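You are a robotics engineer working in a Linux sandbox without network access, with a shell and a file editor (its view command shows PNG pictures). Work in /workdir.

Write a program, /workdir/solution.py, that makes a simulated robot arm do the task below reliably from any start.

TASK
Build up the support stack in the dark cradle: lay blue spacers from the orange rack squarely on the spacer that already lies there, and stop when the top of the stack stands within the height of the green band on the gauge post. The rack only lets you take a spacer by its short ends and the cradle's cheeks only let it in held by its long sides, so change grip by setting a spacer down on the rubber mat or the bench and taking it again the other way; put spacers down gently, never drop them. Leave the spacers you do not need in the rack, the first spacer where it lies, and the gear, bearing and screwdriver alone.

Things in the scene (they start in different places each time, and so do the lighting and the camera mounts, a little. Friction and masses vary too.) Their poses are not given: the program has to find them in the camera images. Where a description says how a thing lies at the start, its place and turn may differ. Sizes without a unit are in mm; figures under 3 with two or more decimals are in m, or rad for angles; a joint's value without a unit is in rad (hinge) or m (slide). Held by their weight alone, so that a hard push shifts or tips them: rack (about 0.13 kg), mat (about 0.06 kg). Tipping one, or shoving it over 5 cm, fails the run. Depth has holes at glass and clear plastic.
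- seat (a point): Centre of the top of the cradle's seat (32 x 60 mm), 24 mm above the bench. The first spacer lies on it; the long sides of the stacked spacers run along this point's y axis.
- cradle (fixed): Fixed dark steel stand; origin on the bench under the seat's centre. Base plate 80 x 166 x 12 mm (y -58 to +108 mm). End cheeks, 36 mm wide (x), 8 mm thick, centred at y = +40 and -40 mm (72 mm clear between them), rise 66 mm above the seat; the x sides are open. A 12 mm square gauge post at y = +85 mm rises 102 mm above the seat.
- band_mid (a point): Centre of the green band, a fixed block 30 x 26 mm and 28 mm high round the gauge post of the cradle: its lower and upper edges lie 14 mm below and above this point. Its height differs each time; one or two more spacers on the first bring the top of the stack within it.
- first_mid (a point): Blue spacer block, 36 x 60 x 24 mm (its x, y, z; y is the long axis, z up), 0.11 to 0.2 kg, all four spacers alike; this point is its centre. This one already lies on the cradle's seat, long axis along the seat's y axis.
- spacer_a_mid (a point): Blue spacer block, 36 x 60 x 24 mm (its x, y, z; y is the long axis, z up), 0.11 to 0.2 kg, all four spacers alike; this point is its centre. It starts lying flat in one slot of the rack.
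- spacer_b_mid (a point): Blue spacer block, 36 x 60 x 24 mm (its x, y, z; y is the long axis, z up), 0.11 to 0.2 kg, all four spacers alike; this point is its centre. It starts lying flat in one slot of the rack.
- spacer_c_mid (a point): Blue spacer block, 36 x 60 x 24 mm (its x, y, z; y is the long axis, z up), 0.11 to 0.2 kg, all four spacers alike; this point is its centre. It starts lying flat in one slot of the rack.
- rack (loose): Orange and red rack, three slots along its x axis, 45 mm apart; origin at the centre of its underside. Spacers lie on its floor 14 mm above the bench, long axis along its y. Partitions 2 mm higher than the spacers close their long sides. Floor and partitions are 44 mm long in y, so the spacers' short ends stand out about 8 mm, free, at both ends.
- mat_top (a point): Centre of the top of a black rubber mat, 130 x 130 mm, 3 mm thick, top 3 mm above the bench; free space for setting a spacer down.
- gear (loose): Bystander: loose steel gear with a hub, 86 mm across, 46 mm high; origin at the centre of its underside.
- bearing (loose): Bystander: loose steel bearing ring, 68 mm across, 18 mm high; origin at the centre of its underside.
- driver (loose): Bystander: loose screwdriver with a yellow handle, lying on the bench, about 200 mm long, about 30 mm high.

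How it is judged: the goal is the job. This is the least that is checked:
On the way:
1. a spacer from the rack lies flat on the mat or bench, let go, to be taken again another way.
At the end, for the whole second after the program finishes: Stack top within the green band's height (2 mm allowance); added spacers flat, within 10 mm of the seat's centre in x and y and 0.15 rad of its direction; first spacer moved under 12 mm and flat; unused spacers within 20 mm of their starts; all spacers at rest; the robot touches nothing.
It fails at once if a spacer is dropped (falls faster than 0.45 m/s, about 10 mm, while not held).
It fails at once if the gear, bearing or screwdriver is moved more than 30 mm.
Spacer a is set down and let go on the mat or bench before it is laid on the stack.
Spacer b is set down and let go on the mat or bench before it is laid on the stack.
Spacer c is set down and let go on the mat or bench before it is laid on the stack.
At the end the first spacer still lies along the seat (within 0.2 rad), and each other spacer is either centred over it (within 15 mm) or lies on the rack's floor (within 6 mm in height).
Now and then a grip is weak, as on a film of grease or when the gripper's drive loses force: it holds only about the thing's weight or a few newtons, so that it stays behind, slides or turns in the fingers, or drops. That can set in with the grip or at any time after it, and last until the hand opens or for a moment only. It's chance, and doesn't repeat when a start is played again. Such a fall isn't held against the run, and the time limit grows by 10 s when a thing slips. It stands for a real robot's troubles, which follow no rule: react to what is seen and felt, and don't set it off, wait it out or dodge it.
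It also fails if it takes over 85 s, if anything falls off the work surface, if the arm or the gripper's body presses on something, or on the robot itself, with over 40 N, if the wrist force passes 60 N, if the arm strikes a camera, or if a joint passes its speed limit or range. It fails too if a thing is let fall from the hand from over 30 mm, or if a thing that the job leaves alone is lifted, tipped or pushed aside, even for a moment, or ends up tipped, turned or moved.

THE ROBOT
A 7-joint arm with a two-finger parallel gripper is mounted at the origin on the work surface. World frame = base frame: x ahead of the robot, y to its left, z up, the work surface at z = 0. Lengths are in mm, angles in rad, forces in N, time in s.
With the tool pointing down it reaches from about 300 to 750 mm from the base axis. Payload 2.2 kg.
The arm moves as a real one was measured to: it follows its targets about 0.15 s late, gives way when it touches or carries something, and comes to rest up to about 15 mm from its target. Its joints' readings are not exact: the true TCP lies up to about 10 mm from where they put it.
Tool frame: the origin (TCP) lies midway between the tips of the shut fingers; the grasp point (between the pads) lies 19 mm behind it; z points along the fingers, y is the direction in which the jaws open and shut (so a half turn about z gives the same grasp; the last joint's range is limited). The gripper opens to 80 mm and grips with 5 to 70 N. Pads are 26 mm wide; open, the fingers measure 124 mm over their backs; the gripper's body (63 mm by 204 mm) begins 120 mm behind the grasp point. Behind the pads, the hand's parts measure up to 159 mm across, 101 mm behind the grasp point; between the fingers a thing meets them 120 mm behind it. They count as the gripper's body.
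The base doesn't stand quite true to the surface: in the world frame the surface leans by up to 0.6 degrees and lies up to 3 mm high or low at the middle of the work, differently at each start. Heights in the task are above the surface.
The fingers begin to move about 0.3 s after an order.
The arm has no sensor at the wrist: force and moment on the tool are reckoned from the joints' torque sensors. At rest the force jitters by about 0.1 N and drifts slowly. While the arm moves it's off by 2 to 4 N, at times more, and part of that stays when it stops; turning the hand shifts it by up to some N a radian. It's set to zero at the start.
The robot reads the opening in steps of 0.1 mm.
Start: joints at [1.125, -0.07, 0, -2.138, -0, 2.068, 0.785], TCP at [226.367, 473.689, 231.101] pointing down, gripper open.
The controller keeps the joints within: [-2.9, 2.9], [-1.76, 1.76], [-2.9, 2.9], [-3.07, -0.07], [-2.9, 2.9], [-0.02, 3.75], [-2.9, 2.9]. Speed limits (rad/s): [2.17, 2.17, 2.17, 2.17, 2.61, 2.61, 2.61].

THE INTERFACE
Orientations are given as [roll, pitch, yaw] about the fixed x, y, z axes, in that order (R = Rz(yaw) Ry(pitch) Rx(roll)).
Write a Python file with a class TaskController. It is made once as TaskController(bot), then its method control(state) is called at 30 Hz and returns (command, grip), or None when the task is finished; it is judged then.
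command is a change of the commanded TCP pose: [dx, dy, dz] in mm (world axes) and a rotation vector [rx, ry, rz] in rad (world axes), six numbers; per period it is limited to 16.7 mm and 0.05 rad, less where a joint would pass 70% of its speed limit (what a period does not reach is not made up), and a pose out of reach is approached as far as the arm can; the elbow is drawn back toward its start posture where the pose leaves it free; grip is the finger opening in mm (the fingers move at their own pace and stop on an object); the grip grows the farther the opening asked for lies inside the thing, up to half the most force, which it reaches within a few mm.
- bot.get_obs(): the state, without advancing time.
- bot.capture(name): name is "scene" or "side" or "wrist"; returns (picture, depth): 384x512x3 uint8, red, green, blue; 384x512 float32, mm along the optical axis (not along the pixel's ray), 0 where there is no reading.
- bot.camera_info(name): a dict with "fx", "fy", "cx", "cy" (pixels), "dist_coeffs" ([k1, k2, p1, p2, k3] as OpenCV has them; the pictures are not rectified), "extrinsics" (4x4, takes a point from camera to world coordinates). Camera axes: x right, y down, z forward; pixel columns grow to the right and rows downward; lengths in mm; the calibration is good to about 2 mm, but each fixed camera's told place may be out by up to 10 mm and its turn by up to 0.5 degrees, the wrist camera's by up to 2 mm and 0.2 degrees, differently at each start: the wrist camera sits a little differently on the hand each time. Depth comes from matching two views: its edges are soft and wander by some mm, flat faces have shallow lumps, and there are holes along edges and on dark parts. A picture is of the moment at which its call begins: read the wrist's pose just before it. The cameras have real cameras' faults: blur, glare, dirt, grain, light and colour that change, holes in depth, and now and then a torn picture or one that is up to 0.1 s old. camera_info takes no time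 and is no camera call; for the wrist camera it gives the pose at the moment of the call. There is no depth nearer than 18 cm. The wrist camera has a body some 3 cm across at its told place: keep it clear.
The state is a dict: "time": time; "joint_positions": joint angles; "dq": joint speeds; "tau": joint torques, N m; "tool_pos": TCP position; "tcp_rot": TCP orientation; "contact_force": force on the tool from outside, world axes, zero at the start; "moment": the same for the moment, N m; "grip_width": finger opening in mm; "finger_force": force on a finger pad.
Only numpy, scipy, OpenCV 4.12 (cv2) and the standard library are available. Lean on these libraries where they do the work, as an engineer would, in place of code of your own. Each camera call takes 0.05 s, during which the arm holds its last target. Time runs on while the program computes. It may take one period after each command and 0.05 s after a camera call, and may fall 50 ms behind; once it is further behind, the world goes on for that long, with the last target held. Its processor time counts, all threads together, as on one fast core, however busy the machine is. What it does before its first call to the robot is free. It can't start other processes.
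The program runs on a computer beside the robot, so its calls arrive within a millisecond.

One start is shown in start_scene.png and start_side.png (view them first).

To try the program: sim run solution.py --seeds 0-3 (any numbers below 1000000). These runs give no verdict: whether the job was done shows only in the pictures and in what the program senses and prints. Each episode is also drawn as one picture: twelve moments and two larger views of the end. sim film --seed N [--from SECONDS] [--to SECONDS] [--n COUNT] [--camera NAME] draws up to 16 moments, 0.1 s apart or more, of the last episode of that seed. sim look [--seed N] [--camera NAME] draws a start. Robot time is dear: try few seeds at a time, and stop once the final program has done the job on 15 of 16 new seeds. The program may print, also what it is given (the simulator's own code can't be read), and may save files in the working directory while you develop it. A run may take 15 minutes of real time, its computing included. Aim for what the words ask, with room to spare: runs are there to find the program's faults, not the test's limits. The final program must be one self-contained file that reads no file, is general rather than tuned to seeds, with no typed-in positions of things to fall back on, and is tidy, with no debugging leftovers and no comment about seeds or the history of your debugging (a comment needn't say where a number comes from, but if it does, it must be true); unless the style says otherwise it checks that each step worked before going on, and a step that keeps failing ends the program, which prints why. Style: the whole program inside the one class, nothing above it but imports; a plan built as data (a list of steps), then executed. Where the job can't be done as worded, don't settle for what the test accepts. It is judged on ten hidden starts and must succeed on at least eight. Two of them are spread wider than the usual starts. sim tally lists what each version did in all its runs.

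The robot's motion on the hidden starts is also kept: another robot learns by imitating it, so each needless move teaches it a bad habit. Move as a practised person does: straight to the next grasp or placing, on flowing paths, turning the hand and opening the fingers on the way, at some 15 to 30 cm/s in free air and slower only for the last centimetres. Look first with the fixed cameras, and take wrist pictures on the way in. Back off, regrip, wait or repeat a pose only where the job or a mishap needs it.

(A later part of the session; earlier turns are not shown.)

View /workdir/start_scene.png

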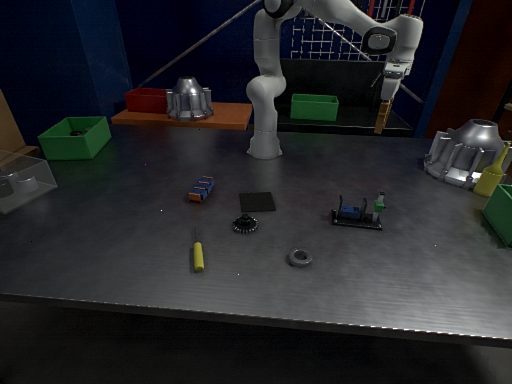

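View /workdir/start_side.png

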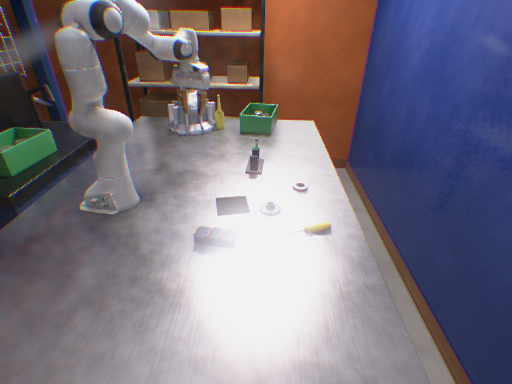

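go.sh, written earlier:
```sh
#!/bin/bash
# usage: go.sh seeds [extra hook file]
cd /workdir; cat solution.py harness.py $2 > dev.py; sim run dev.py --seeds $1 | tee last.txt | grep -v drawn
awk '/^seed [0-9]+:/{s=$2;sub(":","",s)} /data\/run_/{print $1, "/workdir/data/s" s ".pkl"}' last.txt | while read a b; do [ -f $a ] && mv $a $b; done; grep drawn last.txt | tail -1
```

```bash
cd /workdir && sed -n 1,470p solution.py
```

```bash
cd /workdir && sed -n 470,950p solution.py
```

```bash
cd /workdir && cat off.py o2.py o3.py go.sh mont.py ed.py; ls data; sim tally
```

```text
from collections import Counter, deque
from itertools import product

import cv2
import numpy as np
from scipy import optimize, spatial
from scipy.spatial.transform import Rotation


class TaskController:
    """Stacks spacers from the rack in the cradle, changing grip on the mat, up to the green band.

    The plan is a list of (step name, arguments). A step is a generator that yields one command per
    period and raises Mishap when its check fails; the plan is then mended from what is seen.
    Units are mm, rad, N and s. A "site" is [x, y, z, yaw] of the middle of a level face, whose y
    axis is the spacer's long one. A hand pose is [x, y, z, yaw, pitch, roll], upright at 0, 0.
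    """

    class Mishap(Exception):
        """A step did not do what it should."""

    # The things. Boxes are [centre, half size], faces are [x, y, half x, half y].
    SPACER = np.array([36.0, 60.0, 24.0])
    SLOT_PITCH, RACK_TOP, MAT_TOP = 45.0, 38.0, 3.0
    PLATE_TOP, FIRST_TOP, CHEEK_TOP, POST_TOP, POST_Y, BAND_HALF = 12.0, 48.0, 90.0, 126.0, 85.0, 14.0
    CRADLE_BOXES = np.array([[0, 25, 6, 40, 83, 6], [0, 0, 30, 18, 30, 18], [0, 40, 45, 18, 4, 45],
                             [0, -40, 45, 18, 4, 45], [0, 85, 63, 6, 6, 63], [0, 85, 106, 15, 13, 14]], float)
    RACK_BOXES = np.array([[0, 0, 20, 70, 22, 20], [0, 0, 26, 63, 30, 12]], float)
    SPACER_FACE, PLATE_FACE, CHEEK_FACES = [(0, 0, 18, 30)], [(0, 25, 40, 83)], [(0, 40, 18, 4), (0, -40, 18, 4)]
    HOLE_Y = 16.0       # a spacer's two dark holes lie this far from its middle

    # The arm: each joint's length, offset and twist (in quarter turns); the last offset reaches the TCP.
    LINKS = np.array([(0, 333, 0), (0, 0, -1), (0, 316, 1), (82.5, 0, 1), (-82.5, 384, -1), (0, 0, 1), (88, 312.3, 1)])
    LIMITS = np.array([(-2.9, 2.9), (-1.76, 1.76), (-2.9, 2.9), (-3.07, -0.07),
                       (-2.9, 2.9), (-0.02, 3.75), (-2.9, 2.9)])
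    ARM_DELAY, ARM_OMEGA, ARM_DAMPING = 0.055, 12.5, 0.55   # it follows like a delayed spring and damper
    # How far each joint trails that model: by its speed, by its acceleration, and by the joints' friction.
    JOINT_LAG = np.array([-27, 31, 13, 24, 29, 50, 41]) / 1000
    JOINT_INERTIA = np.array([0, 3.7, 0, 0, 0, 0, 0]) / 1000
    JOINT_FRICTION = np.diag([0, 0, 0, 0, 5, 0, 4]) / 1000
    JOINT_FRICTION[1::2, 1::2] = np.array([[8.4, 3.7, 3.0], [4.0, 3.5, 5.6], [4.7, 2.0, 6.3]]) / 1000

    # The handling.
    SPEED, TURN_SPEED, RAMP = 265.0, 1.25, 0.6
    CLIMB_SPEED, CLIMB_ACCEL, SINK_SPEED, CREEP = 190.0, 600.0, 100.0, 20.0
    CLEARANCE = 24.0    # fingertips above whatever they pass over
    TIP_GAP = 5.0       # fingertips above the underside of a held spacer
    TOUCH_FORCE, JAM_FORCE, FIRM_GRIP = 3.5, 9.0, 15.0
    WIDE, NARROW, SQUEEZE = 80.0, 56.0, 12.0
    MAX_TRIES = 4

    def __init__(self, bot):
        cv2.setNumThreads(1)
        self.bot = bot
        self.rays = {camera: self.pixel_rays(camera) for camera in ("scene", "side", "wrist")}
        self.state = bot.get_obs()
        roll, pitch, yaw = self.state["tcp_rot"]
        start = np.r_[self.state["tool_pos"], yaw, pitch, self.wrap(roll)]
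        self.goal, self.ref = start.copy(), start.copy()    # end of the path and the present point on it
        self.glides = []                                    # overlapping level moves and turns under way
        self.climb, self.sink_limit = 0.0, self.CLIMB_SPEED
        self.smooth = np.array([start, np.zeros(6)])        # the rounded path: pose and speed
        self.model = self.smooth.copy()                     # an ideal arm under the commands sent
        self.commanded = start.copy()
        self.sent = deque([(self.state["time"], start)], maxlen=24)
        self.rub = np.zeros(7)                              # which way each joint last moved, -1 to 1
        self.clock = self.state["time"]
        self.trim = np.zeros(6)                             # offset that makes up for what the model lacks
        self.trimming = np.ones(6, bool)
        self.grip, self.held_width, self.holes = self.WIDE, None, None
        self.offset = np.zeros(2)                           # the held spacer's middle, ahead and left of the TCP
        self.seating = (0.0, self.TIP_GAP)                  # hand pitch and height that lay the held spacer flat
        self.bench = 0.0                                    # bench height as the joints read it
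        self.loose, self.regripped = None, False            # the spacer being worked on
        self.stacked, self.band_readings = 0, []
        self.script = self.execute()

    def control(self, state):
        self.state = state
        return next(self.script, None)

    # ------------------------------------------------------------------ plan

    FROM_MAT = [("take_by_long_sides",), ("lay_on_stack",), ("check_stack",)]
    VIA_MAT = [("set_on_mat",)] + FROM_MAT

    def build_plan(self):
        """The steps for every spacer that is still to go on the stack."""
        layers = (self.band - self.FIRST_TOP) / self.SPACER[2]
        if self.stacked == 1 and not self.band_readings and abs(layers - 1.5) < 0.35:
            return [("read_gauge",)]
        plan = []
        for slot in self.slots[:max((1 if layers < 1.5 else 2) - self.stacked, 0)]:
            plan += [("take_from_rack", slot)] + self.VIA_MAT
        return plan + [("settle",)]

    def mend_plan(self, failed, rest):
        """Stops the hand and says how to go on after a step has failed."""
        if failed[0] in ("survey", "read_gauge"):
            return [failed] + rest
        self.glides, self.goal, self.sink_limit = [], self.ref.copy(), self.CLIMB_SPEED
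        if self.climb < 0:
            self.halt()
        return list(self.VIA_MAT) if self.held_width else [("find_stray",)]

    def execute(self):
        """Runs the plan. A step may return a new plan for the rest of the job."""
        plan, failures = [("survey",)], Counter()
        while plan:
            step = name, *args = plan.pop(0)
            try:
                plan = (yield from getattr(self, name)(*args)) or plan
            except self.Mishap as mishap:
                print(f"{self.state['time']:.1f} s, {name}: {mishap}")
                failures[name, self.stacked] += 1
                if failures[name, self.stacked] >= self.MAX_TRIES:
                    print(f"Giving up: {name} has failed {self.MAX_TRIES} times.")
                    return
                plan = self.mend_plan(step, plan)
        print(f"Done: {self.stacked} added, stack top at {self.stack_height():.0f} mm, "
              f"band from {self.band - self.BAND_HALF:.0f} to {self.band + self.BAND_HALF:.0f} mm.")

    # ----------------------------------------------------------------- steps

    def survey(self):
        """Finds rack, cradle, band and mat with the fixed cameras."""
        found, raised = {}, []
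        for camera in ("scene", "side"):
            view = self.fixed_view(camera)
            found = {**self.find_cradle(view), **self.find_rack(view), **self.find_mat(view), **found}
            height = cv2.medianBlur(view["height"], 3)
            raised.append(view["cloud"][(height > 12) & (view["height"] > 12) & (view["height"] < 135)][::2])
            missing = {"cradle", "rack", "mat"} - set(found)
            if not missing:
                break
        yield self.tick()
        if missing:
            raise self.Mishap("cannot find the " + ", ".join(sorted(missing)))
        self.cradle, self.rack, self.mat, self.band = (found[k] for k in ("cradle", "rack", "mat", "band"))
        points = np.vstack(raised)
        on_cradle = (np.abs(self.to_local(self.cradle, points) - (0, 25)) < (45, 95)).all(1)
        self.obstacles = np.vstack([points[~on_cradle], self.cradle_points()])
        self.slots = sorted((-1, 0, 1), key=lambda k: np.linalg.norm((self.slot_site(k) - self.mat)[:2]))
        return self.build_plan()

    def take_from_rack(self, slot):
        """Takes the spacer in a slot by its short ends."""
        self.slots.remove(slot)
        self.loose, self.regripped, self.grip = self.slot_site(slot), False, self.WIDE
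        site = np.r_[self.loose[:3], self.hand_yaw(self.loose, self.loose[3], self.bearing(self.mat))]
        site[2] += 12       # headroom until the wrist camera has measured the height
        site = yield from self.approach(site, lambda view: self.see_slot(view, slot), 2, rim=2, hover=40)
        self.loose, self.bench = site, site[2] - self.RACK_TOP
        yield from self.grasp_flat(site[2], self.SPACER[1])

    def set_on_mat(self):
        """Lays the held spacer flat on the middle of the mat and lets go."""
        pitch, height = self.seating
        site = np.r_[self.mat[:2], self.bench + self.MAT_TOP, self.mat_yaw(pitch)]
        site = yield from self.approach(site, lambda view: self.see_mat(view, site), 1, rim=height + 14, hover=50,
                                        tolerance=14, pitch=pitch)
        self.bench = site[2] - self.MAT_TOP
        yield from self.touch_down(site[2] + height - 8 * abs(pitch))     # heights are less sure with a tilted hand
        self.loose = site + (0, 0, self.SPACER[2], np.pi / 2 * self.held_by_long_sides())
        yield from self.release()

    def take_by_long_sides(self):
        """Turns the hand across the loose spacer, takes it, and notes where it sits in the fingers."""
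        if self.pose()[2] > self.loose[2] + 20:
            self.grip = self.NARROW
        site = np.r_[self.loose[:3], self.hand_yaw(self.loose, self.loose[3] + np.pi / 2, self.cradle_yaw())]
        site = yield from self.approach(site, self.see_loose, 2, rim=0, hover=12, opening=self.NARROW)
        self.loose, self.regripped = site - (0, 0, 0, np.pi / 2), True
        yield from self.grasp_flat(site[2], self.SPACER[0])
        self.holes = self.see_holes(self.wrist_view())      # None if it has turned over in a fall
        self.offset = self.to_local(self.pose(), self.loose) if self.holes is None else self.holes.mean(0)

    def lay_on_stack(self):
        """Lowers the spacer between the cheeks and lets go once it rests on the stack."""
        if not self.stacked:
            self.cradle[2] = self.bench
        rim = self.CHEEK_TOP - self.stack_height() + self.seating[1]
        site = np.r_[self.stack_site()[:3], self.cradle_yaw()]
        site = yield from self.approach(site, self.see_cradle, 3, rim=rim, hover=rim + 44, tolerance=3)
        early = yield from self.touch_down(site[2] + self.seating[1])
        if early > 4.5 and self.see_new_top(self.wrist_view()) is None:
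            raise self.Mishap(f"the spacer met something {early:.0f} mm above the stack")
        self.loose = self.stack_site()
        yield from self.release()

    def check_stack(self):
        """Draws the hand up out of the cradle and looks at the new top of the stack on the way."""
        self.trimming[:] = True
        self.goal[2] = max(self.goal[2], self.cradle[2] + self.POST_TOP + self.CLEARANCE)
        while self.pose()[2] < self.stack_site()[2] + self.SPACER[2] + 8:
            yield self.tick()
        for _ in range(4):
            top = self.see_new_top(self.wrist_view())
            if top is not None and self.lies_square(top):
                self.stacked += 1
                print(f"Spacer {self.stacked} lies {np.linalg.norm(self.to_local(self.cradle, top)):.1f} mm and "
                      f"{abs(self.wrap(top[3] - self.cradle[3])):.2f} rad off the seat.")
                return self.build_plan()
            for _ in range(3):
                yield self.tick()
        raise self.Mishap("the spacer does not lie squarely on the stack")

    def read_gauge(self):
        """Looks at the band from above; needed only if it was missed on the way in and the count is in doubt."""
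        yield from self.look_down_on(self.shifted(self.cradle, 0, self.POST_Y) + (0, 0, self.CHEEK_TOP, 0))
        self.read_band(self.wrist_view())
        if not self.band_readings:
            raise self.Mishap("the band's height cannot be read")
        return self.build_plan()

    def settle(self):
        """Lets the move under way come to its end."""
        while self.glides or np.linalg.norm((self.goal - self.smooth[0])[:3]) > 1:
            yield self.tick()

    def find_stray(self):
        """Finds the spacer that got away and plans on from the way it lies."""
        self.trimming[:] = True
        self.goal[2] = max(self.ref[2], self.ahead(self.goal)[1].max(initial=self.bench + 40) + self.CLEARANCE)
        yield from self.release(self.WIDE)
        yield from self.settle()
        view = self.wrist_view()
        box = self.see_stray(view)
        if box is None:
            points = self.stray_points(view, self.bench, 4)
            for camera in ("scene", "side"):
                if points is None:
                    points = self.stray_points(self.fixed_view(camera), 0, 14)
            place = self.loose if points is None else np.median(points, 0)
            yield from self.look_down_on(place)
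            view = self.wrist_view()
            box = self.see_stray(view)
        if box is None:
            raise self.Mishap("the spacer is not to be seen")
        centre, axes = box
        self.loose = np.r_[centre + (0, 0, self.SPACER[2] / 2), np.arctan2(axes[1, 0], axes[0, 0])]
        if abs(axes[2, 2]) > np.cos(0.12):
            if abs(self.loose[2] - self.SPACER[2] - self.stack_site()[2]) < 5 and self.lies_square(self.loose):
                return [("check_stack",)]
            for slot in {-1, 0, 1} - set(self.slots):
                if np.linalg.norm((self.slot_site(slot) - self.loose)[:3]) < 12:
                    self.slots.insert(0, slot)
                    return [("take_from_rack", slot)] + self.VIA_MAT
            self.regripped |= self.loose[2] < self.bench + self.SPACER[2] + 8
        pose, width, seating = self.choose_grasp(view, centre, axes)
        if self.regripped and width == self.SPACER[0] and np.abs([*pose[4:], seating[0]]).max() < 0.12:
            return list(self.FROM_MAT)
        return [("take_stray", pose, width, seating)] + self.VIA_MAT

    def take_stray(self, pose, width, seating):
        """Takes a spacer that is tipped or hemmed in, moving in along the fingers."""
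        self.grip = min(width + 20, self.WIDE)
        before = pose - np.r_[45 * self.attitude(pose).as_matrix()[:, 2], 0, 0, 0]
        yield from self.move_to(before)
        for share in np.linspace(0, 1, 24):
            self.goal = before + share * (pose - before)
            yield self.tick()
        yield from self.grasp(pose[2], width)
        self.seating = seating

    # ------------------------------------------------------------ manoeuvres

    def approach(self, site, see, pictures, rim, hover, tolerance=4.5, opening=None, pitch=0.0):
        """Flies in one arc to just over a site, correcting it from wrist pictures on the way in.

        Here the site's yaw is the hand's, and `see` gives the site from a picture. The hand stays
        `hover` over it until it is sure of it (with several `pictures`, two must agree), and
        clear of the `rim` round it until it is lined up. Returns the corrected site.
        """
        length = max(np.linalg.norm((site - self.ref[:4])[:2]), 1.0)
        slope = max(max(self.ref[2], self.goal[2]) - site[2] - hover, 0) / length
        self.set_off(np.r_[site, pitch, 0])
        arrival = self.state["time"] + self.time_to_go()
        sightings, sure, next_look = [], False, arrival - 0.04 - 0.215 * pictures
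        while self.state["time"] < arrival + (3.0 if sure else 1.6):
            if not sure and self.state["time"] > next_look and self.pose()[2] > site[2] + rim:
                next_look = self.state["time"] + 0.2
                seen = see(self.wrist_view())
                if seen is not None:
                    site = np.r_[seen[:3], site[3] + self.wrap(seen[3] - site[3])]
                    sure = pictures == 1 or self.state["time"] > arrival - 0.3 and any(
                        (np.abs(site - other) < (2.5, 2.5, 2.5, 0.06)).all() for other in sightings[-2:])
                    sightings.append(site)
                    self.correct(np.r_[site, pitch, 0])
            distance = np.linalg.norm((self.goal - self.ref)[:2])
            miss = self.goal - self.pose()
            miss = np.hypot(np.linalg.norm(miss[:2]), 40 * np.linalg.norm(miss[3:]))
            if sure and miss < tolerance and distance < tolerance / 4:
                return site
            if sure and opening and miss < 12:
                self.grip = opening
            self.goal[2] = site[2] + hover + slope * min(distance, length)
            if distance > 25:
                self.goal[2] = max(self.goal[2], self.ahead(self.goal)[1].max(initial=0) + self.CLEARANCE)
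            elif sure:
                self.goal[2] = site[2] + min(rim + 4 + 0.6 * miss, hover)
            yield self.tick()
        raise self.Mishap("the hand does not line up" if sure else "the wrist camera does not find the place")

    def move_to(self, pose):
        """Goes over whatever is in the way to a pose, and stops there."""
        self.goal[2] = max(pose[2], self.ahead(pose)[1].max(initial=self.bench + 60) + self.CLEARANCE)
        self.set_off(pose)
        while self.time_to_go() > 0.2:
            yield self.tick()
        self.goal[2] = pose[2]
        yield from self.settle()

    def look_down_on(self, place):
        """Brings the wrist camera over a place, so that the fingers hide nothing of it."""
        yaw = np.clip(self.goal[3], self.bearing(place) - 1.6, self.bearing(place) + 1.6)
        pose = np.r_[self.shifted(np.r_[place[:3], yaw], -65, 0), 0, 0]
        pose[2] = max(place[2] + 60, self.ahead(pose)[1].max(initial=0) + self.CLEARANCE)
        yield from self.move_to(pose)

    def grasp(self, z, width):
        """Sinks to z and shuts the fingers, ordering them early since they start late."""
        self.goal[2], self.sink_limit, self.holes = z, self.SINK_SPEED, None
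        calm, widths = self.state["contact_force"][2], []
        while len(widths) < 36:
            yield self.tick()
            if self.state["finger_force"] > 2:
                self.trimming[:] = False
            pushed = self.state["contact_force"][2] - calm > self.JAM_FORCE
            if pushed and self.pose()[2] > z + 10:
                self.halt()
                raise self.Mishap("a finger came down on something")
            if self.smooth[0, 2] < z + 13:
                self.grip = width - self.SQUEEZE
                widths.append(self.state["grip_width"])
                if len(widths) > 2 and np.ptp(widths[-2:]) < 0.4 and self.state["finger_force"] > self.FIRM_GRIP:
                    break
        self.sink_limit = self.CLIMB_SPEED
        if abs(self.state["grip_width"] + 1 - width) > 4:
            raise self.Mishap(f"the fingers shut to {self.state['grip_width']:.0f} mm, not {width:.0f}")
        if self.state["finger_force"] < self.FIRM_GRIP:
            raise self.Mishap(f"the grip is weak ({self.state['finger_force']:.0f} N)")
        self.held_width = self.state["grip_width"]

    def grasp_flat(self, top, width):
        underside = top - self.SPACER[2]
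        yield from self.grasp(underside + self.TIP_GAP, width)
        self.seating = (0.0, self.pose()[2] - underside)

    def touch_down(self, z):
        """Lowers the held spacer until it rests. Returns how far above z the hand stopped."""
        early = yield from self.lower(z, self.SINK_SPEED)
        if early > 4.5:     # the force reading can mislead at speed, so feel again slowly
            early = yield from self.lower(z, self.CREEP)
        return early

    def lower(self, z, speed):
        """Sinks, creeping near z, until something pushes back. Returns the height above z.

        In a slippery grip the spacer slides up instead of pushing back, so the force asked for
        fades once the hand is below z.
        """
        self.trimming[:] = True
        self.goal[2] = z - 12
        forces, push, height = [], 0.0, np.inf
        while height > -3.5 and push < self.TOUCH_FORCE * np.interp(height, (-2, 0, 3, 6), (0.35, 1, 1, 1.6)):
            if self.smooth[0, 2] < z - 11.99:
                raise self.Mishap("the spacer cannot be brought down to rest")
            braking = np.sqrt(self.CREEP ** 2 + self.CLIMB_ACCEL * max(self.ref[2] - z - 6, 0))
            self.sink_limit = min(braking, speed)
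            self.trimming[2] = height > 3
            yield self.tick()
            height = self.pose()[2] - z
            forces.append(self.state["contact_force"][2])
            if len(forces) > 5:
                push = min(forces[-2:]) - np.median(forces[-20:-4])
        self.halt()
        return height

    def release(self, gap=3):
        """Opens the fingers wide, waiting only until they have moved by `gap`."""
        width, ordered = self.state["grip_width"], self.state["time"]
        self.held_width, self.grip = None, self.WIDE
        while self.state["grip_width"] < min(width + gap, self.WIDE - 3):
            if self.state["time"] > ordered + 2:
                raise self.Mishap("the fingers do not open")
            yield self.tick()

    # ---------------------------------------------------------------- motion

    def pose(self):
        roll, pitch, yaw = self.state["tcp_rot"]
        return np.r_[self.state["tool_pos"], self.ref[3] + self.wrap(yaw - self.ref[3]), pitch, self.wrap(roll)]

    @staticmethod
    def attitude(pose):
        return Rotation.from_euler("xyz", [np.pi + pose[5], pose[4], pose[3]])

    def ahead(self, target):
        """Distance along the way and height of whatever stands near the way to the target."""
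        way = (target - self.ref)[:2]
        length = max(np.linalg.norm(way), 1e-6)
        offsets = self.obstacles[:, :2] - self.ref[:2]
        along = np.clip(offsets @ way / length, 0, length)
        aside = np.linalg.norm(offsets - np.outer(along, way / length), axis=1)
        near = aside < 65
        return np.maximum(along[near] - np.sqrt(65 ** 2 - aside[near] ** 2), 0), self.obstacles[near, 2] + self.bench

    def set_off(self, target):
        """Starts the level part of a move, just late enough for the hand to climb over what is in the way.

        The hand turns only while it is upright, since a tilted wrist soon meets its limits.
        """
        self.trimming[:] = True
        tilted_now, tilted_then = (np.abs(pose[4:]).max() > 0.3 for pose in (self.goal, target))
        if tilted_now:
            self.glide(np.r_[self.goal[:4], 0, 0], 1.3, 0.5, 0.3)
        via = np.r_[target[:4], 0, 0] if tilted_then else target
        change = via - self.goal
        length = np.linalg.norm(change[:2])
        cruise = max(length / self.SPEED, np.linalg.norm(change[3:]) / self.TURN_SPEED, 0.03)
        ramp = min(self.RAMP, np.sqrt(cruise * self.RAMP))
        delay = 0.25 if self.held_width else 0.1
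        if length > 25:
            along, height = self.ahead(target)
            rise = height + 8 - self.ref[2]
            late = rise / self.CLIMB_SPEED + 0.1 - along * cruise / length - np.minimum(along / 150, ramp / 3)
            delay = late[rise > 0].max(initial=0)
        self.glide(via, cruise + ramp, ramp, max(delay, 1.1 * tilted_now))
        if tilted_then:
            self.glide(target, 1.5, 0.5, max(self.time_to_go() - 0.3, 0))

    def correct(self, target):
        """Bends the move under way to a slightly different end."""
        change = target - self.goal
        size = np.linalg.norm(change[:2]) + 100 * abs(change[3])
        duration = max(self.time_to_go(), 0.1 * np.sqrt(size), 0.1)
        self.glide(target, duration, duration / 2, 0)

    def glide(self, target, duration, ramp, delay):
        change = target - self.goal
        change[2] = 0
        self.goal += change
        self.glides.append(dict(change=change, duration=duration, ramp=ramp, clock=-delay))

    def time_to_go(self):
        return max((g["duration"] - g["clock"] for g in self.glides), default=0.0)

    def halt(self):
        """Ends a descent about where the arm is, and stops trimming so as not to fight the contact."""
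        self.goal[2] = self.ref[2] = max(self.ref[2], self.pose()[2] - 2)
        self.climb, self.sink_limit = 0.0, self.CLIMB_SPEED
        self.trimming[:] = False

    @staticmethod
    def progress(duration, ramp, clock, **_):
        """Share of the way done at a steady speed with cosine ramps."""
        def ramped(t):
            u = np.clip(t, 0, ramp)
            return (u - ramp / np.pi * np.sin(np.pi * u / ramp)) / 2 + max(t - ramp, 0)
        return (ramped(clock) - ramped(clock - duration + ramp)) / (duration - ramp)

    def advance_path(self, dt):
        """Moves on along the glides, and up or down toward the goal's height."""
        gap = self.goal[2] - self.ref[2]
        speed = np.copysign(min(np.sqrt(1.6 * self.CLIMB_ACCEL * abs(gap)), abs(gap) / 0.04), gap)
        speed = np.clip(speed, -self.sink_limit, self.CLIMB_SPEED)
        self.climb += np.clip(speed - self.climb, -self.CLIMB_ACCEL * dt, self.CLIMB_ACCEL * dt)
        z = self.ref[2] + self.climb * dt
        for glide in self.glides:
```

```text
        for glide in self.glides:
            glide["clock"] += dt
        self.glides = [g for g in self.glides if g["clock"] < g["duration"]]
        self.ref = self.goal - sum(g["change"] * (1 - self.progress(**g)) for g in self.glides)
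        self.ref[2] = z

    @staticmethod
    def spring(body, target, omega, damping, dt):
        """Steps a [pose, speed] that is sprung to a target, and returns its acceleration."""
        acceleration = omega ** 2 * (target - body[0]) - 2 * damping * omega * body[1]
        body[1] += acceleration * dt
        body[0] += body[1] * dt
        return acceleration

    def trail(self, speed, acceleration, dt):
        """How far the joints' friction and uneven lag will hold the hand back from its path."""
        jacobian = self.kinematics(self.state["joint_positions"])[2]
        c, s = np.cos(self.ref[3]), np.sin(self.ref[3])
        jacobian[3:] = np.array([[0, 0, 1], [-s, c, 0], [c, s, 0]]) @ jacobian[3:]     # yaw, pitch and roll rates
        rates, gains = np.array([speed, acceleration]) @ np.linalg.pinv(jacobian).T
        self.rub += (np.sign(rates) - self.rub) * (1 - np.exp(-np.abs(rates) * dt / 0.016))
        behind = self.JOINT_LAG * rates + self.JOINT_INERTIA * gains + self.JOINT_FRICTION @ self.rub
        return jacobian @ np.clip(behind, -0.08, 0.08)

    def tick(self):
        """Advances the path and returns the command that keeps the arm on it without swinging."""
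        if self.held_width and self.state["grip_width"] < self.held_width - 3.5:
            self.held_width = None
            raise self.Mishap("the spacer slipped out of the fingers")
        now = self.state["time"]
        elapsed = np.clip(now - self.clock, 0.01, 0.2)
        count = int(np.ceil(elapsed / 0.012))
        dt, self.clock = elapsed / count, now
        times, poses = map(np.array, zip(*self.sent))
        for moment in now - self.ARM_DELAY - dt * np.arange(count, 0, -1):
            self.advance_path(dt)
            acceleration = self.spring(self.smooth, self.ref, 16.0, 1.0, dt)
            felt = [np.interp(moment, times, column) for column in poses.T]
            self.spring(self.model, felt, self.ARM_OMEGA, self.ARM_DAMPING, dt)

        self.trim += self.trimming * (1 - np.exp(-elapsed / 0.17)) * (self.model[0] - self.pose() - self.trim)
        self.trim = np.clip(self.trim, *np.outer((-1, 1), np.repeat([25, 0.2], 3)))
        trail = self.trail(self.smooth[1], acceleration, elapsed)
        lead = 2 * self.ARM_DAMPING / self.ARM_OMEGA * self.smooth[1] + acceleration / self.ARM_OMEGA ** 2

        step = self.smooth[0] + lead + trail + self.trim - self.commanded
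        step[:3] /= max(1, np.linalg.norm(step[:3]) / 15)
        step[3:] /= max(1, np.linalg.norm(step[3:]) / 0.049)
        turn = self.attitude(self.commanded + step) * self.attitude(self.commanded).inv()
        self.commanded += step
        self.sent.extend([(now + 1e-3, poses[-1]), (now + 1 / 30, self.commanded - trail)])
        return np.r_[step[:3], turn.as_rotvec()], self.grip

    # -------------------------------------------------------------- geometry

    @staticmethod
    def wrap(angle):
        """The smallest angle that differs from this one by half turns."""
        return (angle + np.pi / 2) % np.pi - np.pi / 2

    @staticmethod
    def turn(angle):
        return np.array([[np.cos(angle), -np.sin(angle)], [np.sin(angle), np.cos(angle)]])

    def to_local(self, site, points):
        return (points[..., :2] - site[:2]) @ self.turn(site[3])

    def shifted(self, site, x, y):
        return site + np.r_[self.turn(site[3]) @ (x, y), 0, 0]

    def slot_site(self, slot):
        return self.shifted(self.rack, slot * self.SLOT_PITCH, 0)

    def stack_height(self):
        return self.FIRST_TOP + self.stacked * self.SPACER[2]

    def stack_site(self):
        return self.cradle + (0, 0, self.stack_height(), 0)

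    def cradle_points(self):
        """Points on the top faces of the cradle's parts, with their heights above the bench."""
        points = []
        for x, y, z, half_x, half_y, half_z in self.CRADLE_BOXES:
            grid = np.mgrid[x - half_x:x + half_x + 1:4, y - half_y:y + half_y + 1:4].reshape(2, -1).T
            points.append(np.c_[grid @ self.turn(self.cradle[3]).T + self.cradle[:2], np.full(len(grid), z + half_z)])
        return np.vstack(points)

    def held_by_long_sides(self):
        return self.held_width < self.SPACER[:2].mean()

    def lies_square(self, top):
        return np.abs(self.to_local(self.cradle, top)).max() < 6.5 and abs(self.wrap(top[3] - self.cradle[3])) < 0.1

    @staticmethod
    def bearing(place):
        return np.arctan2(place[1], place[0])

    def hand_yaw(self, place, yaw, liked):
        """Of the hand yaws half a turn apart, the one nearest `liked` that the last joint allows."""
        turns = self.wrap(yaw - self.bearing(place)) + np.pi * np.arange(-1, 2)
        options = self.bearing(place) + turns[(turns > -1.9) & (turns < 2.6)]
        return options[np.abs(options - liked).argmin()]

    def cradle_yaw(self):
        """Hand yaw at the cradle, with the wrist camera leading on the way from the mat if it can."""
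        return self.hand_yaw(self.cradle, self.cradle[3] + np.pi / 2, self.bearing(self.cradle - self.mat))

    def mat_yaw(self, pitch):
        """Hand yaw for setting a spacer down, such that the change of grip leads on toward the cradle."""
        if abs(pitch) > 0.3:
            yaws = self.bearing(self.mat) + np.arange(-1.5, 2.5, 0.25)
            poses = [np.r_[self.mat[:2], 30, yaw, pitch, 0] for yaw in yaws]
            return min(poses, key=lambda p: self.strain(p) + 9 * self.body_hits(p) + 0.02 * abs(p[3] - self.goal[3]))[3]
        if self.held_by_long_sides():
            return self.hand_yaw(self.mat, self.goal[3], self.goal[3])
        spare = self.cradle_yaw() - self.goal[3]
        quarter = np.copysign(np.pi / 2, spare)
        halfway = np.clip(self.goal[3] + spare / 2, self.bearing(self.mat) - 0.95, self.bearing(self.mat) + 1.6)
        return halfway - quarter / 2

    def kinematics(self, joints):
        """TCP position, tool frame and Jacobian for the given joint angles."""
        frame, origin, axes, origins = np.eye(3), np.zeros(3), [], []
        turns = Rotation.from_euler("XZ", np.c_[self.LINKS[:, 2] * np.pi / 2, joints]).as_matrix()
        for (length, offset, _), turn in zip(self.LINKS, turns):
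            origin = origin + length * frame[:, 0]
            frame = frame @ turn
            origin = origin + offset * frame[:, 2]
            axes.append(frame[:, 2])
            origins.append(origin)
        frame = np.c_[frame[:, :2] @ self.turn(-np.pi / 4), frame[:, 2]]
        return origin, frame, np.c_[np.cross(axes, origin - np.array(origins)), axes].T

    def strain(self, pose):
        """How near a pose takes the joints to their limits: about 1 at a limit, infinite if out of reach."""
        joints = np.array([self.bearing(pose), 0.3, 0, -2.1, 0, 2.4, np.pi / 4 + self.bearing(pose) - pose[3]])
        for _ in range(12):
            position, frame, jacobian = self.kinematics(joints)
            miss = np.r_[pose[:3] - position, (self.attitude(pose) * Rotation.from_matrix(frame.T)).as_rotvec()]
            if np.abs(miss).max() < 0.1:
                return np.abs((2 * joints - self.LIMITS.sum(1)) / np.ptp(self.LIMITS, axis=1)).max() ** 8
            step = np.linalg.pinv(jacobian) @ miss
            joints += step / max(1, np.abs(step).max() / 0.4)
        return np.inf

    def body_hits(self, pose):
        """Whether the gripper's body or the camera would meet the cradle in this pose."""
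        x, y, z = ((self.cradle_points() + (0, 0, self.bench) - pose[:3]) @ self.attitude(pose).as_matrix()).T
        body = (np.abs(x) < 45) & (np.abs(y) < np.where(z < -130, 115, 90)) & (z < -112)
        return np.any(body | (np.abs(x - 30) < 90) & (np.abs(y) < 65) & (z < -155))

    def choose_grasp(self, view, centre, axes):
        """The best free grasp of a spacer lying anyhow: hand pose, width, and the seating that lays it flat."""
        points = view["cloud"][::2, ::2].reshape(-1, 3)
        points = points[(points[:, 2] > self.bench + 7) & (points[:, 2] < view["hand"][2] - 8)]
        points = np.vstack([points, self.cradle_points() + (0, 0, self.bench)])
        points = points[(np.abs((points - centre) @ axes) > self.SPACER / 2 + 5).any(1)]
        near = points[np.linalg.norm(points - centre, axis=1) < 110]
        options = []
        for k, sign, lean in product((0, 1, 2), (1, -1), (0, -0.4, 0.4, -0.8, 0.8)):
            jaws, width = sign * axes[:, k], self.SPACER[k]
            if abs(jaws[2]) > 0.65:
                continue
            down = jaws[2] * jaws - (0, 0, 1)
            fingers = Rotation.from_rotvec(lean * jaws).apply(down / np.linalg.norm(down))
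            frame = np.c_[np.cross(jaws, fingers), jaws, fingers]
            roll, pitch, yaw = Rotation.from_matrix(frame).as_euler("xyz")
            turn = np.angle(np.exp(1j * (yaw - self.bearing(centre))))
            upright = axes[:, 2 if k < 2 else 0] @ frame
            laying_pitch = self.wrap(np.arctan2(upright[0], upright[2]))
            if abs(laying_pitch) > 0.9 or not -1.9 < turn < 2.6:
                continue
            reach = min((9 - 13 * abs(np.sin(laying_pitch))) / np.cos(laying_pitch), 7)
            pose = np.r_[centre + reach * fingers, self.bearing(centre) + turn, pitch, self.wrap(roll)]
            x, y, z = ((near - pose[:3]) @ frame).T
            hits = np.sum((np.abs(x) < 16) & (z < 2) & (np.abs(y) < min(width + 20, self.WIDE) / 2 + 5 - 0.25 * z))
            if hits < 25 and not self.body_hits(pose) and self.strain(pose) < 0.75:
                tilts = abs(lean) + abs(jaws[2]) + 0.8 * abs(laying_pitch)
                cost = (0, 0.3, 4)[k] + tilts + 0.2 * hits + 0.05 * abs(pose[3] - self.goal[3])
                height = self.SPACER[2 if k < 2 else 0] / 2 - reach * np.cos(laying_pitch)
                options.append((cost, pose, width, (laying_pitch, height)))
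        if not options:
            raise self.Mishap("there is no room for the fingers round the spacer")
        return min(options, key=lambda option: option[0])[1:]

    # --------------------------------------------------------------- cameras

    def pixel_rays(self, camera):
        info = self.bot.camera_info(camera)
        matrix = np.array([[info["fx"], 0, info["cx"]], [0, info["fy"], info["cy"]], [0, 0, 1]])
        x, y = cv2.initInverseRectificationMap(matrix, np.asarray(info["dist_coeffs"], float),
                                               np.eye(3), np.eye(3), (512, 384), cv2.CV_32FC1)
        return np.dstack([x, y, np.ones_like(x)])

    def capture(self, camera):
        shot = self.bot.capture(camera)
        self.state = self.bot.get_obs()
        return shot

    @staticmethod
    def project(info, points):
        """Pixels of a grid of world points (cv2.projectPoints is too slow for grids)."""
        pose = info["extrinsics"]
        seen = ((points - pose[:3, 3]) @ pose[:3, :3]).astype(np.float32)
        x, y = (seen[..., k] / np.maximum(seen[..., 2], 1) for k in (0, 1))
        k1, k2, p1, p2, k3 = map(float, info["dist_coeffs"])
        r2 = np.minimum(x * x + y * y, 1.5)
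        k = 1 + r2 * (k1 + r2 * (k2 + r2 * k3)) + 2 * (p1 * y + p2 * x)
        return np.stack([info["fx"] * (x * k + p2 * r2) + info["cx"],
                         info["fy"] * (y * k + p1 * r2) + info["cy"]], -1).astype(np.float32)

    @staticmethod
    def tints(picture, bench):
        """How red, green and blue each pixel is, with the bench's colour taken as grey."""
        grey = np.median(picture[::4, ::4][bench[::4, ::4]], 0) + 1 if bench[::4, ::4].any() else np.ones(3)
        r, g, b = (c * float(grey.mean() / k) for c, k in
                   zip(cv2.split(cv2.GaussianBlur(picture.astype(np.float32), (3, 3), 0.7)), grey))
        scale = np.maximum(np.maximum(r, g), b) + 10
        return dict(red=(r - np.maximum(g, b)) / scale, green=(g - np.maximum(r, b)) / scale,
                    blue=(b - np.maximum(r, g)) / scale, light=(r + g + b) / 3)

    @staticmethod
    def blobs(mask, least):
        """Masks of the largest patches, the largest first."""
        count, labels = cv2.connectedComponents(cv2.dilate(mask.astype(np.uint8), np.ones((3, 3), np.uint8)))
        sizes = np.bincount(labels[mask], minlength=count)
        return [mask & (labels == k) for k in np.argsort(-sizes)[:8] if sizes[k] >= least]

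    # --------------------------------------------------------- fixed cameras

    def fixed_view(self, camera):
        """Median of three pictures, with heights taken from the bench's own plane."""
        shots = [self.capture(camera) for _ in range(3)]
        picture, depth = (np.clip(a, np.minimum(b, c), np.maximum(b, c)) for a, b, c in zip(*shots))
        info = self.bot.camera_info(camera)
        cloud = cv2.transform(self.rays[camera] * depth[..., None], info["extrinsics"][:3])
        x, y, z = cv2.split(cloud)
        area = (depth > 0) & (np.hypot(x, y) > 220) & (np.hypot(x, y) < 900) & (x > 150) & (np.abs(y) < 680)
        flat = cloud[area & (np.abs(z) < 35)][::5].astype(float)
        basis, keep = np.c_[flat[:, :2], np.ones(len(flat))], np.ones(len(flat), bool)
        for tolerance in (10, 5, 4, 4):
            plane = np.linalg.lstsq(basis[keep], flat[keep, 2], rcond=None)[0]
            keep = np.abs(basis @ plane - flat[:, 2]) < tolerance
        cloud[..., 2] -= plane[0] * x + plane[1] * y + plane[2]
        height = cloud[..., 2] * area
        bench = area & (np.abs(height) < 4)
        return dict(info=info, cloud=cloud, height=height, plane=plane, **self.tints(picture, bench))

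    def fit_boxes(self, points, boxes, site):
        """Slides a model made of boxes onto points. Returns its site and the share of points on it."""
        def distance(p):
            local = np.c_[(points[:, :2] - p[:2]) @ self.turn(p[2]), points[:, 2]]
            out = np.abs(local[:, None] - boxes[:, :3]) - boxes[:, 3:]
            return (np.linalg.norm(np.maximum(out, 0), axis=2) + np.minimum(out.max(2), 0)).min(1)
        fit = optimize.least_squares(distance, site[[0, 1, 3]], loss="cauchy", f_scale=4,
                                     x_scale=[1, 1, 0.02], max_nfev=20)
        return np.insert(fit.x, 2, site[2]), np.mean(np.abs(fit.fun) < 7)

    def find_cradle(self, view):
        """The cradle is a blue patch with a green one at the post's distance."""
        cloud, height = view["cloud"], view["height"]
        bands = self.blobs((height > 50) & (height < 125) & (view["green"] > 0.12), 6)
        pairs = []
        for spacer in self.blobs((height > 18) & (height < 58) & (view["blue"] > 0.1), 12):
            for band in bands:
                seat, post = np.median(cloud[spacer], 0), np.median(cloud[band], 0)
                dx, dy = (post - seat)[:2]
                if abs(np.hypot(dx, dy) - self.POST_Y) < 28:
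                    site = np.r_[seat[:2], 0, np.arctan2(-dx, dy)].astype(float)
                    points = cloud[(height > 16) & (height < 130)]
                    points = points[(np.abs(self.to_local(site, points) - (0, 25)) < (40, 90)).all(1)]
                    boxes = self.CRADLE_BOXES.copy()
                    boxes[-1, 2] = post[2]
                    site, share = self.fit_boxes(points, boxes, site)
                    if share > 0.6:
                        middle = float(post[2]) - 5     # the band's top face is among its points
                        pairs.append((share * len(points), dict(cradle=site, band=middle)))
        return max(pairs, key=lambda pair: pair[0], default=(0, {}))[1]

    def find_rack(self, view):
        """The rack is a low patch that is both blue and orange."""
        low = (view["height"] > 18) & (view["height"] < 58)
        blue, orange = view["blue"] > 0.1, view["red"] > 0.15
        patches = [(min(orange[b].sum(), blue[b].sum()), b) for b in self.blobs(low & (blue | orange), 40)]
        score, patch = max(patches, key=lambda p: p[0], default=(0, None))
        if score < 6:
            return {}
        points = view["cloud"][patch][:, :2]
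        axis = np.linalg.eigh(np.cov(points.T))[1][:, 1]
        site = np.r_[np.median(points, 0), self.RACK_TOP, np.arctan2(axis[1], axis[0])]
        points = view["cloud"][low]
        points = points[(np.abs(self.to_local(site, points)) < (95, 45)).all(1)]
        site, share = self.fit_boxes(points, self.RACK_BOXES, site)
        return dict(rack=site) if share > 0.6 else {}

    def find_mat(self, view):
        """The mat is a flat square darker than the bench along all four sides."""
        cell = 5.0
        x, y = np.mgrid[150:900:cell, -650:650:cell]
        a, b, c = view["plane"]
        pixels = self.project(view["info"], np.dstack([x, y, a * x + b * y + c + self.MAT_TOP]))
        shade = np.log(cv2.remap(view["light"], pixels, None, cv2.INTER_LINEAR) + 8)
        raised = cv2.remap((view["height"] > 9).astype(np.float32), pixels, None, cv2.INTER_NEAREST)
        allowed = (cv2.blur(raised, (21, 21)) < 0.25) & (np.hypot(x, y) > 280) & (np.hypot(x, y) < 800)
        offsets = np.dstack(np.mgrid[-22:23, -22:23]) * cell
        best, found = 0.12, {}
        for yaw in np.arange(0, np.pi / 2, np.pi / 16):
            u, v = np.moveaxis(offsets @ self.turn(yaw), 2, 0)
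            steps = []
            for out, along in ((u, v), (-u, v), (v, u), (-v, u)):
                outer, inner = ((np.abs(along) < 58) & (np.abs(out - middle) < 8) for middle in (74, 56))
                steps.append(cv2.filter2D(shade, -1, (outer / outer.sum() - inner / inner.sum()).astype(np.float32)))
            score = (np.min(steps, 0) + np.mean(steps, 0)) / 2 * allowed
            k = np.unravel_index(score.argmax(), score.shape)
            if score[k] > best:
                best, found = score[k], dict(mat=np.array([x[k], y[k], self.MAT_TOP, yaw]))
        return found

    # ---------------------------------------------------------- wrist camera

    def wrist_view(self):
        """A wrist picture with its points in the world; their height is NaN where there is no depth."""
        self.state = self.bot.get_obs()
        hand, info = self.pose(), self.bot.camera_info("wrist")
        picture, depth = self.capture("wrist")
        depth = np.where(depth > 0, depth, np.float32(np.nan))
        cloud = cv2.transform(self.rays["wrist"] * depth[..., None], info["extrinsics"][:3])
        height = cloud[..., 2].copy()
        bench = (height < self.bench + 14) & (picture[..., 1] > 40) & (picture[..., 1] < 235)
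        return dict(info=info, hand=hand, cloud=cloud, height=height, **self.tints(picture, bench))

    def top_view(self, view, site, radius, *layers):
        """Layers of a picture, redrawn at 1 mm a cell on the level plane through a site."""
        cells = np.dstack(np.mgrid[-radius:radius, -radius:radius]) + 0.5
        points = np.dstack([cells @ self.turn(site[3]).T + site[:2], np.full(cells.shape[:2], site[2])])
        pixels = self.project(view["info"], points)
        pixels[np.hypot(cells[..., 0], cells[..., 1]) > radius] = -9
        return [cv2.remap(view[k], pixels, None, cv2.INTER_NEAREST, borderValue=np.nan) for k in layers]

    def match(self, layers, site, reach, least):
        """Shifts and turns a site so that its faces cover the most evidence; None if that is little or vague.

        A layer is (evidence, faces): a top view that is 1 on the faces, -1 off them and 0 where hidden.
        """
        shifts, yaws = np.arange(-reach, reach + 1), np.linspace(-0.2, 0.2, 17)
        score = np.zeros((len(yaws), len(shifts), len(shifts)))
        for evidence, faces in layers:
            size = len(evidence)
            for k, yaw in enumerate(yaws):
                spin = cv2.getRotationMatrix2D(((size - 1) / 2,) * 2, -np.degrees(yaw), 1)
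                sums = cv2.integral(cv2.warpAffine(evidence.astype(np.float32), spin, (size, size)))
                for x, y, half_x, half_y in faces:
                    x0, x1, y0, y1 = (np.clip(size // 2 + int(edge) + shifts, 0, size)
                                      for edge in (x - half_x, x + half_x, y - half_y, y + half_y))
                    strips = sums[x1] - sums[x0]
                    score[k] += strips[:, y1] - strips[:, y0]
        weight = np.exp((score - score.max()) / 15)
        weight /= weight.sum()
        shares = np.array([weight.sum((0, 2)), weight.sum((0, 1))])
        shift = shares @ shifts
        if score.max() < least or (shares @ shifts ** 2 - shift ** 2).max() > 2.0 ** 2:
            return None
        return self.shifted(site + (0, 0, 0, weight.sum((1, 2)) @ yaws), *shift)

    @staticmethod
    def level(heights, near, within):
        """The commonest height near the given one, or None if too few points have it."""
        heights = heights[np.abs(heights - near) < within]
        if len(heights) < 40:
            return None
        counts, edges = np.histogram(heights, np.arange(near - within, near + within + 1))
        peak = edges[np.convolve(counts, [1, 2, 1], "same").argmax()] + 0.5
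        return float(np.median(heights[np.abs(heights - peak) < 2.5]))

    def see_spacer(self, view, site, reach, faces=SPACER_FACE):
        """The site of the top of a spacer, or of a row of them, that lies flat near the given site."""
        height, blue, red = self.top_view(view, site, 25 + reach, "height", "blue", "red")
        z = self.level(height[red < 0.03], site[2], 12 + reach // 3)
        if z is None:
            return None
        tint = max(np.median(blue[(red < 0.03) & (np.abs(height - z) < 3)]), 0.12)
        site = np.r_[site[:2], z, site[3]]
        radius = int(38 + reach + max(abs(face[0]) for face in faces))
        height, blue, red = self.top_view(view, site, radius, "height", "blue", "red")
        on = np.where(np.isnan(height), blue > 0.65 * tint, (np.abs(height - z) < 3.5) & (red < 0.03))
        fingers = cv2.dilate(((red > 0.1) & ~(height < z + 4)).astype(np.uint8), np.ones((5, 5), np.uint8)) > 0
        off = (height < z - 3.5) | (~fingers & np.where(np.isnan(height), blue < 0.65 * tint, red > 0.1))
        return self.match([(1.0 * on - off, faces)], site, reach, 0.7 * len(faces) * self.SPACER[0] * self.SPACER[1])

    def see_slot(self, view, slot):
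        row = [(k * self.SLOT_PITCH, 0, 18, 30) for k in self.slots + [slot]]
        rack = self.see_spacer(view, self.rack, 30, row)
        if rack is not None:
            self.rack = rack
        return self.see_spacer(view, self.slot_site(slot), 18)

    def see_mat(self, view, site):
        """The site with the mat's height as seen; black rubber may give no depth, which leaves it as it is."""
        z = self.level(self.top_view(view, site, 60, "height")[0], site[2], 16)
        return site if z is None else np.r_[site[:2], z, site[3]]

    def see_loose(self, view):
        top = self.see_spacer(view, self.loose, 16)
        return None if top is None or abs(top[2] - self.loose[2]) > 7 else top + (0, 0, 0, np.pi / 2)

    def see_new_top(self, view):
        site = self.stack_site() + (0, 0, self.SPACER[2], 0)
        top = self.see_spacer(view, site, 14)
        return None if top is None or abs(top[2] - site[2]) > 4 else top

    def see_holes(self, view):
        """Where the holes of a spacer held by its long sides lie, ahead and to the left of the TCP."""
        cells = np.dstack(np.mgrid[-34:34:0.5, -15:15:0.5])
        local = np.dstack([cells * (1, -1), np.full(cells.shape[:2], self.seating[1] - self.SPACER[2])])
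        points = local @ self.attitude(view["hand"]).as_matrix().T + view["hand"][:3]
        blue = cv2.remap(view["blue"], self.project(view["info"], points), None, cv2.INTER_LINEAR)
        blue = cv2.GaussianBlur(blue, (0, 0), 2)
        ring = cv2.circle(np.zeros((29, 29), np.uint8), (14, 14), 14, 1)
        dents = cv2.erode(blue, ring, borderValue=0) - blue
        holes = []
        for x in (self.HOLE_Y, -self.HOLE_Y):
            dent = dents * (np.abs(cells - (x, 0)) < (10, 7)).all(2)
            if dent.max() < 0.05:
                return None
            weight = np.maximum(dent - dent.max() / 2, 0)
            holes.append(np.tensordot(weight, cells, 2) / weight.sum())
        return np.array(holes) if (np.abs(holes[0] - holes[1] - (2 * self.HOLE_Y, 0)) < (6, 2)).all() else None

    def grip_has_slid(self, view):
        holes = self.see_holes(view)
        return holes is not None and np.abs(holes - self.holes).max() > 2.5

    def see_cradle(self, view):
        """The hand's site over the stack, from the outlines of the stack's top, the cheeks and the base plate."""
        if self.holes is not None and self.grip_has_slid(view) and self.grip_has_slid(self.wrist_view()):
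            raise self.Mishap("the spacer has moved in the fingers")
        self.read_band(view)
        site = self.cradle.copy()
        points = view["cloud"][view["height"] > site[2] + 30]
        heights = points[(np.abs(self.to_local(site, points)) < (45, 60)).all(1), 2]
        bench = self.level(np.r_[heights - self.stack_height(), heights - self.CHEEK_TOP], site[2], 12)
        if bench is None:
            return None
        site[2] = bench
        layers = []
        for top, faces in ((self.PLATE_TOP, self.PLATE_FACE), (self.stack_height(), self.SPACER_FACE),
                           (self.CHEEK_TOP, self.CHEEK_FACES)):
            above = self.top_view(view, site + (0, 0, top, 0), 92, "height")[0] - bench - top
            layers.append((1.0 * (np.abs(above) < 4.5) - (above < -4.5), faces))
        site = self.match(layers, site, 30, 1500)
        if site is None:
            return None
        self.cradle, self.bench = site, bench
        yaw = self.goal[3] + self.wrap(site[3] + np.pi / 2 - self.goal[3])
        return self.shifted(np.r_[self.stack_site()[:3], yaw], *-self.offset)

    def read_band(self, view):
        """Measures the band's top face against the base plate round the post, if both are in view."""
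        raised = view["height"] > self.cradle[2] + 4
        points, green = view["cloud"][raised], view["green"][raised] > 0.1
        local = self.to_local(self.cradle, points)
        green &= (np.abs(local - (0, self.POST_Y)) < 40).all(1) & (points[:, 2] > self.cradle[2] + 45)
        top = self.level(points[green, 2], self.cradle[2] + self.band + self.BAND_HALF, 18)
        if top is None or local[green & (np.abs(points[:, 2] - top) < 2.5)].std(0).min() < 6:
            return      # no more than a side or a strip of it has depth
        around = (np.abs(local - np.median(local[green], 0) + (0, 10)) < (36, 28)).all(1)
        plate = self.level(points[around, 2], self.cradle[2] + self.PLATE_TOP, 8)
        if plate is not None:
            self.band_readings.append(self.PLATE_TOP + top - plate - self.BAND_HALF)
            self.band = float(np.median(self.band_readings))

    def stray_points(self, view, bench, slack):
        """Points of the largest blue patch that is neither the stack nor a spacer waiting in the rack."""
        mask = (view["blue"] > 0.12) & (view["height"] > bench + 16) & (view["height"] < bench + 150)
        points = view["cloud"][mask]
        known = np.zeros(len(points), bool)
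        places = [(self.slot_site(slot), (19, 38), self.RACK_TOP) for slot in self.slots]
        for site, half, top in places + [(self.cradle, (19, 42), self.stack_height())]:
            known |= (np.abs(self.to_local(site, points)) - slack < half).all(1) & (points[:, 2] < bench + top + 8)
        mask[mask] = ~known
        patches = self.blobs(mask, 150 if "hand" in view else 15)
```

```text
from lib import *
import solution,time
np.set_printoptions(precision=3,suppress=True,linewidth=200)
class B:
    def __init__(s,d): s.d=d;s.k=3
    def get_obs(s): return s.d['pics'][s.k][1]
    def capture(s,n): return s.d['pics'][s.k][3:]
    def camera_info(s,n): return s.d['pics'][s.k if n=='wrist' else 0][2]
def load(f):
    d=pickle.load(open(f,'rb'));return d,solution.TaskController(B(d))
def view(c,e):
    c.bot.k=e[2]
    for k,v in e[5].items(): setattr(c,k,v.copy() if k in('rack','cradle') else v.tolist())
    c.ref[3]=c.goal[3]=c.bot.get_obs()['tcp_rot'][2]
    return c.wrist_view()
if __name__=='__main__':
    d,c=load('data/old1.pkl');c.band=90
    for e in d['ev']:
        t=time.process_time();v=view(c,e);n=e[1]
        if n=='see_slot': c.slots.remove(e[4][0]);r=c.see_slot(v,*e[4])
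        elif n=='see_loose': c.loose=e[4][0]+(0,0,0,.1);r=c.see_loose(v),c.see_stray(v)
        elif n=='see_cradle': c.cradle[2]=c.bench;r=c.see_cradle(v),c.see_holes(v).ravel(),c.band_readings
        else: continue
        print(n,e[2],r,round(time.process_time()-t,3))
from off import *
import sys
np.set_printoptions(precision=1)
for n in sys.argv[1:]:
  d,c=load(f'data/s{n}.pkl');b=[];c.bot.k=0;c.band=sc=c.find_cradle(c.fixed_view('scene'))['band']
  for e in d['ev']:
    if e[1]=='see_holes' and e[3] is not None: h=e[3].mean(0)
    if e[1]=='see_cradle': c.read_band(view(c,e));tg=e[3]
    if e[1]=='see_new_top' and e[3] is not None:
        v=view(c,e);s=c.cradle.copy();L=[]
        for top,f in ((12,c.PLATE_FACE),(90,c.CHEEK_FACES)):
            a=c.top_view(v,s+(0,0,top,0),92,'height')[0]-s[2]-top;L.append((1.*(abs(a)<4.5)-(a<-4.5),f))
        m=[c.match(l,s,12,100) for l in (L,L[1:])]
        p=[a[0]['tool_pos'] for a in d['log'] if a[1]=='release' and a[0]['time']<e[0]][-1]
        print(n,'vs old',c.to_local(s,e[3]),'same pic',*[None if x is None else c.to_local(x,e[3]) for x in m],'hand err',c.to_local(s,p)-c.to_local(s,tg),'holes',h,'yaw %.1f'%tg[3])
  print('   band scene %.1f'%sc,np.array(c.band_readings))
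from off import *
import sys
np.set_printoptions(precision=2);D=[];ch=0
for n in sys.argv[1:]:
  d,c=load(f'data/s{n}.pkl')
  for e in d['ev']:
    if e[1] in('see_slot','see_new_top','see_loose'):
        v=view(c,e)
        if e[1]=='see_loose':
            if e[3] is None: continue
            c.loose=e[3]+(4,-4,2,-1.5)
        r=getattr(c,e[1])(v,*e[4])
        if (r is None)!=(e[3] is None): print(n,e[:3],r,e[3])
        elif r is not None: D.append(abs(r-e[3]))
print(len(D),np.mean(D,0),np.max(D,0))
#!/bin/bash
# usage: go.sh seeds [extra hook file]
cd /workdir; cat solution.py harness.py $2 > dev.py; sim run dev.py --seeds $1 | tee last.txt | grep -v drawn
awk '/^seed [0-9]+:/{s=$2;sub(":","",s)} /data\/run_/{print $1, "/workdir/data/s" s ".pkl"}' last.txt | while read a b; do [ -f $a ] && mv $a $b; done; grep drawn last.txt | tail -1
import cv2,numpy as np,sys,re
for f,o in zip(sys.argv[1:],('p','p1')):
    t=[]
    for s,p in re.findall(r'seed (\d+) drawn, picture: (\S+)',open(f).read()):
        im=cv2.imread(p)[675:];a=np.hstack([im[:,120:450],cv2.resize(im[130:330,760:1060],None,fx=2.25,fy=2.25,interpolation=cv2.INTER_CUBIC)]);cv2.putText(a,s,(5,25),0,.8,(0,255,255),2);t.append(a)
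    print(len(t));cv2.imwrite(f'pics/{o}.png',np.vstack([np.hstack(t[i:i+2]) for i in range(0,len(t)-1,2)]))
s=open('/workdir/solution.py').read()
def between(a,b,new):
    global s
    i=s.index(a); j=s.index(b,i) if b else len(s)
    s=s[:i]+new+s[j:]; open('/workdir/solution.py','w').write(s)
def rep(a,b):
    global s
    assert s.count(a)==1,(a,s.count(a)); s=s.replace(a,b); open('/workdir/solution.py','w').write(s)
fix_0.pkl
fix_1.pkl
fix_2.pkl
fix_3.pkl
fix_4.pkl
fix_5.pkl
fix_6.pkl
fix_7.pkl
mv_460.pkl
mv_515.pkl
old1.pkl
old4.pkl
s0.pkl
s1.pkl
s10.pkl
s11.pkl
s113.pkl
s114.pkl
s12.pkl
s13.pkl
s14.pkl
s15.pkl
s16.pkl
s17.pkl
s2.pkl
s3.pkl
s4.pkl
s5.pkl
s6.pkl
s7.pkl
s8.pkl
s9.pkl
versions 1-9: 23 runs
version 10, dev.py: 1 runs, on seeds 5; peak wrist force 7 N, highest fall 11 mm, largest shift of a thing to be left alone 4 mm
version 11, dev.py: 1 runs, on seeds 0; peak wrist force 15 N, highest fall 61 mm, largest shift of a thing to be left alone 6 mm
version 12, dev.py: 1 runs, on seeds 7; peak wrist force 5 N, highest fall 18 mm, largest shift of a thing to be left alone 0 mm
version 13, dev.py: 1 runs, on seeds 2; peak wrist force 5 N, highest fall 0 mm, largest shift of a thing to be left alone 3 mm
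version 14, dev.py: 1 runs, on seeds 2; peak wrist force 5 N, highest fall 0 mm, largest shift of a thing to be left alone 4 mm
version 15, dev.py: 1 runs, on seeds 0; peak wrist force 14 N, highest fall 61 mm, largest shift of a thing to be left alone 5 mm
version 16, dev.py: 1 runs, on seeds 2; peak wrist force 5 N, highest fall 0 mm, largest shift of a thing to be left alone 3 mm
version 17, dev.py: 8 runs, on seeds 10-17; peak wrist force 9 N, highest fall 0 mm, largest shift of a thing to be left alone 5 mm
version 18, dev.py: 1 runs, on seeds 11; peak wrist force 7 N, highest fall 0 mm, largest shift of a thing to be left alone 2 mm
version 19, dev.py: 1 runs, on seeds 16; peak wrist force 8 N, highest fall 0 mm, largest shift of a thing to be left alone 2 mm
version 20, solution.py as it stands: 16 runs, on seeds 100-115; peak wrist force 14 N, highest fall 0 mm, largest shift of a thing to be left alone 4 mm
version 21, dev.py: 2 runs, on seeds 113-114; peak wrist force 7 N, highest fall 0 mm, largest shift of a thing to be left alone 0 mm
```

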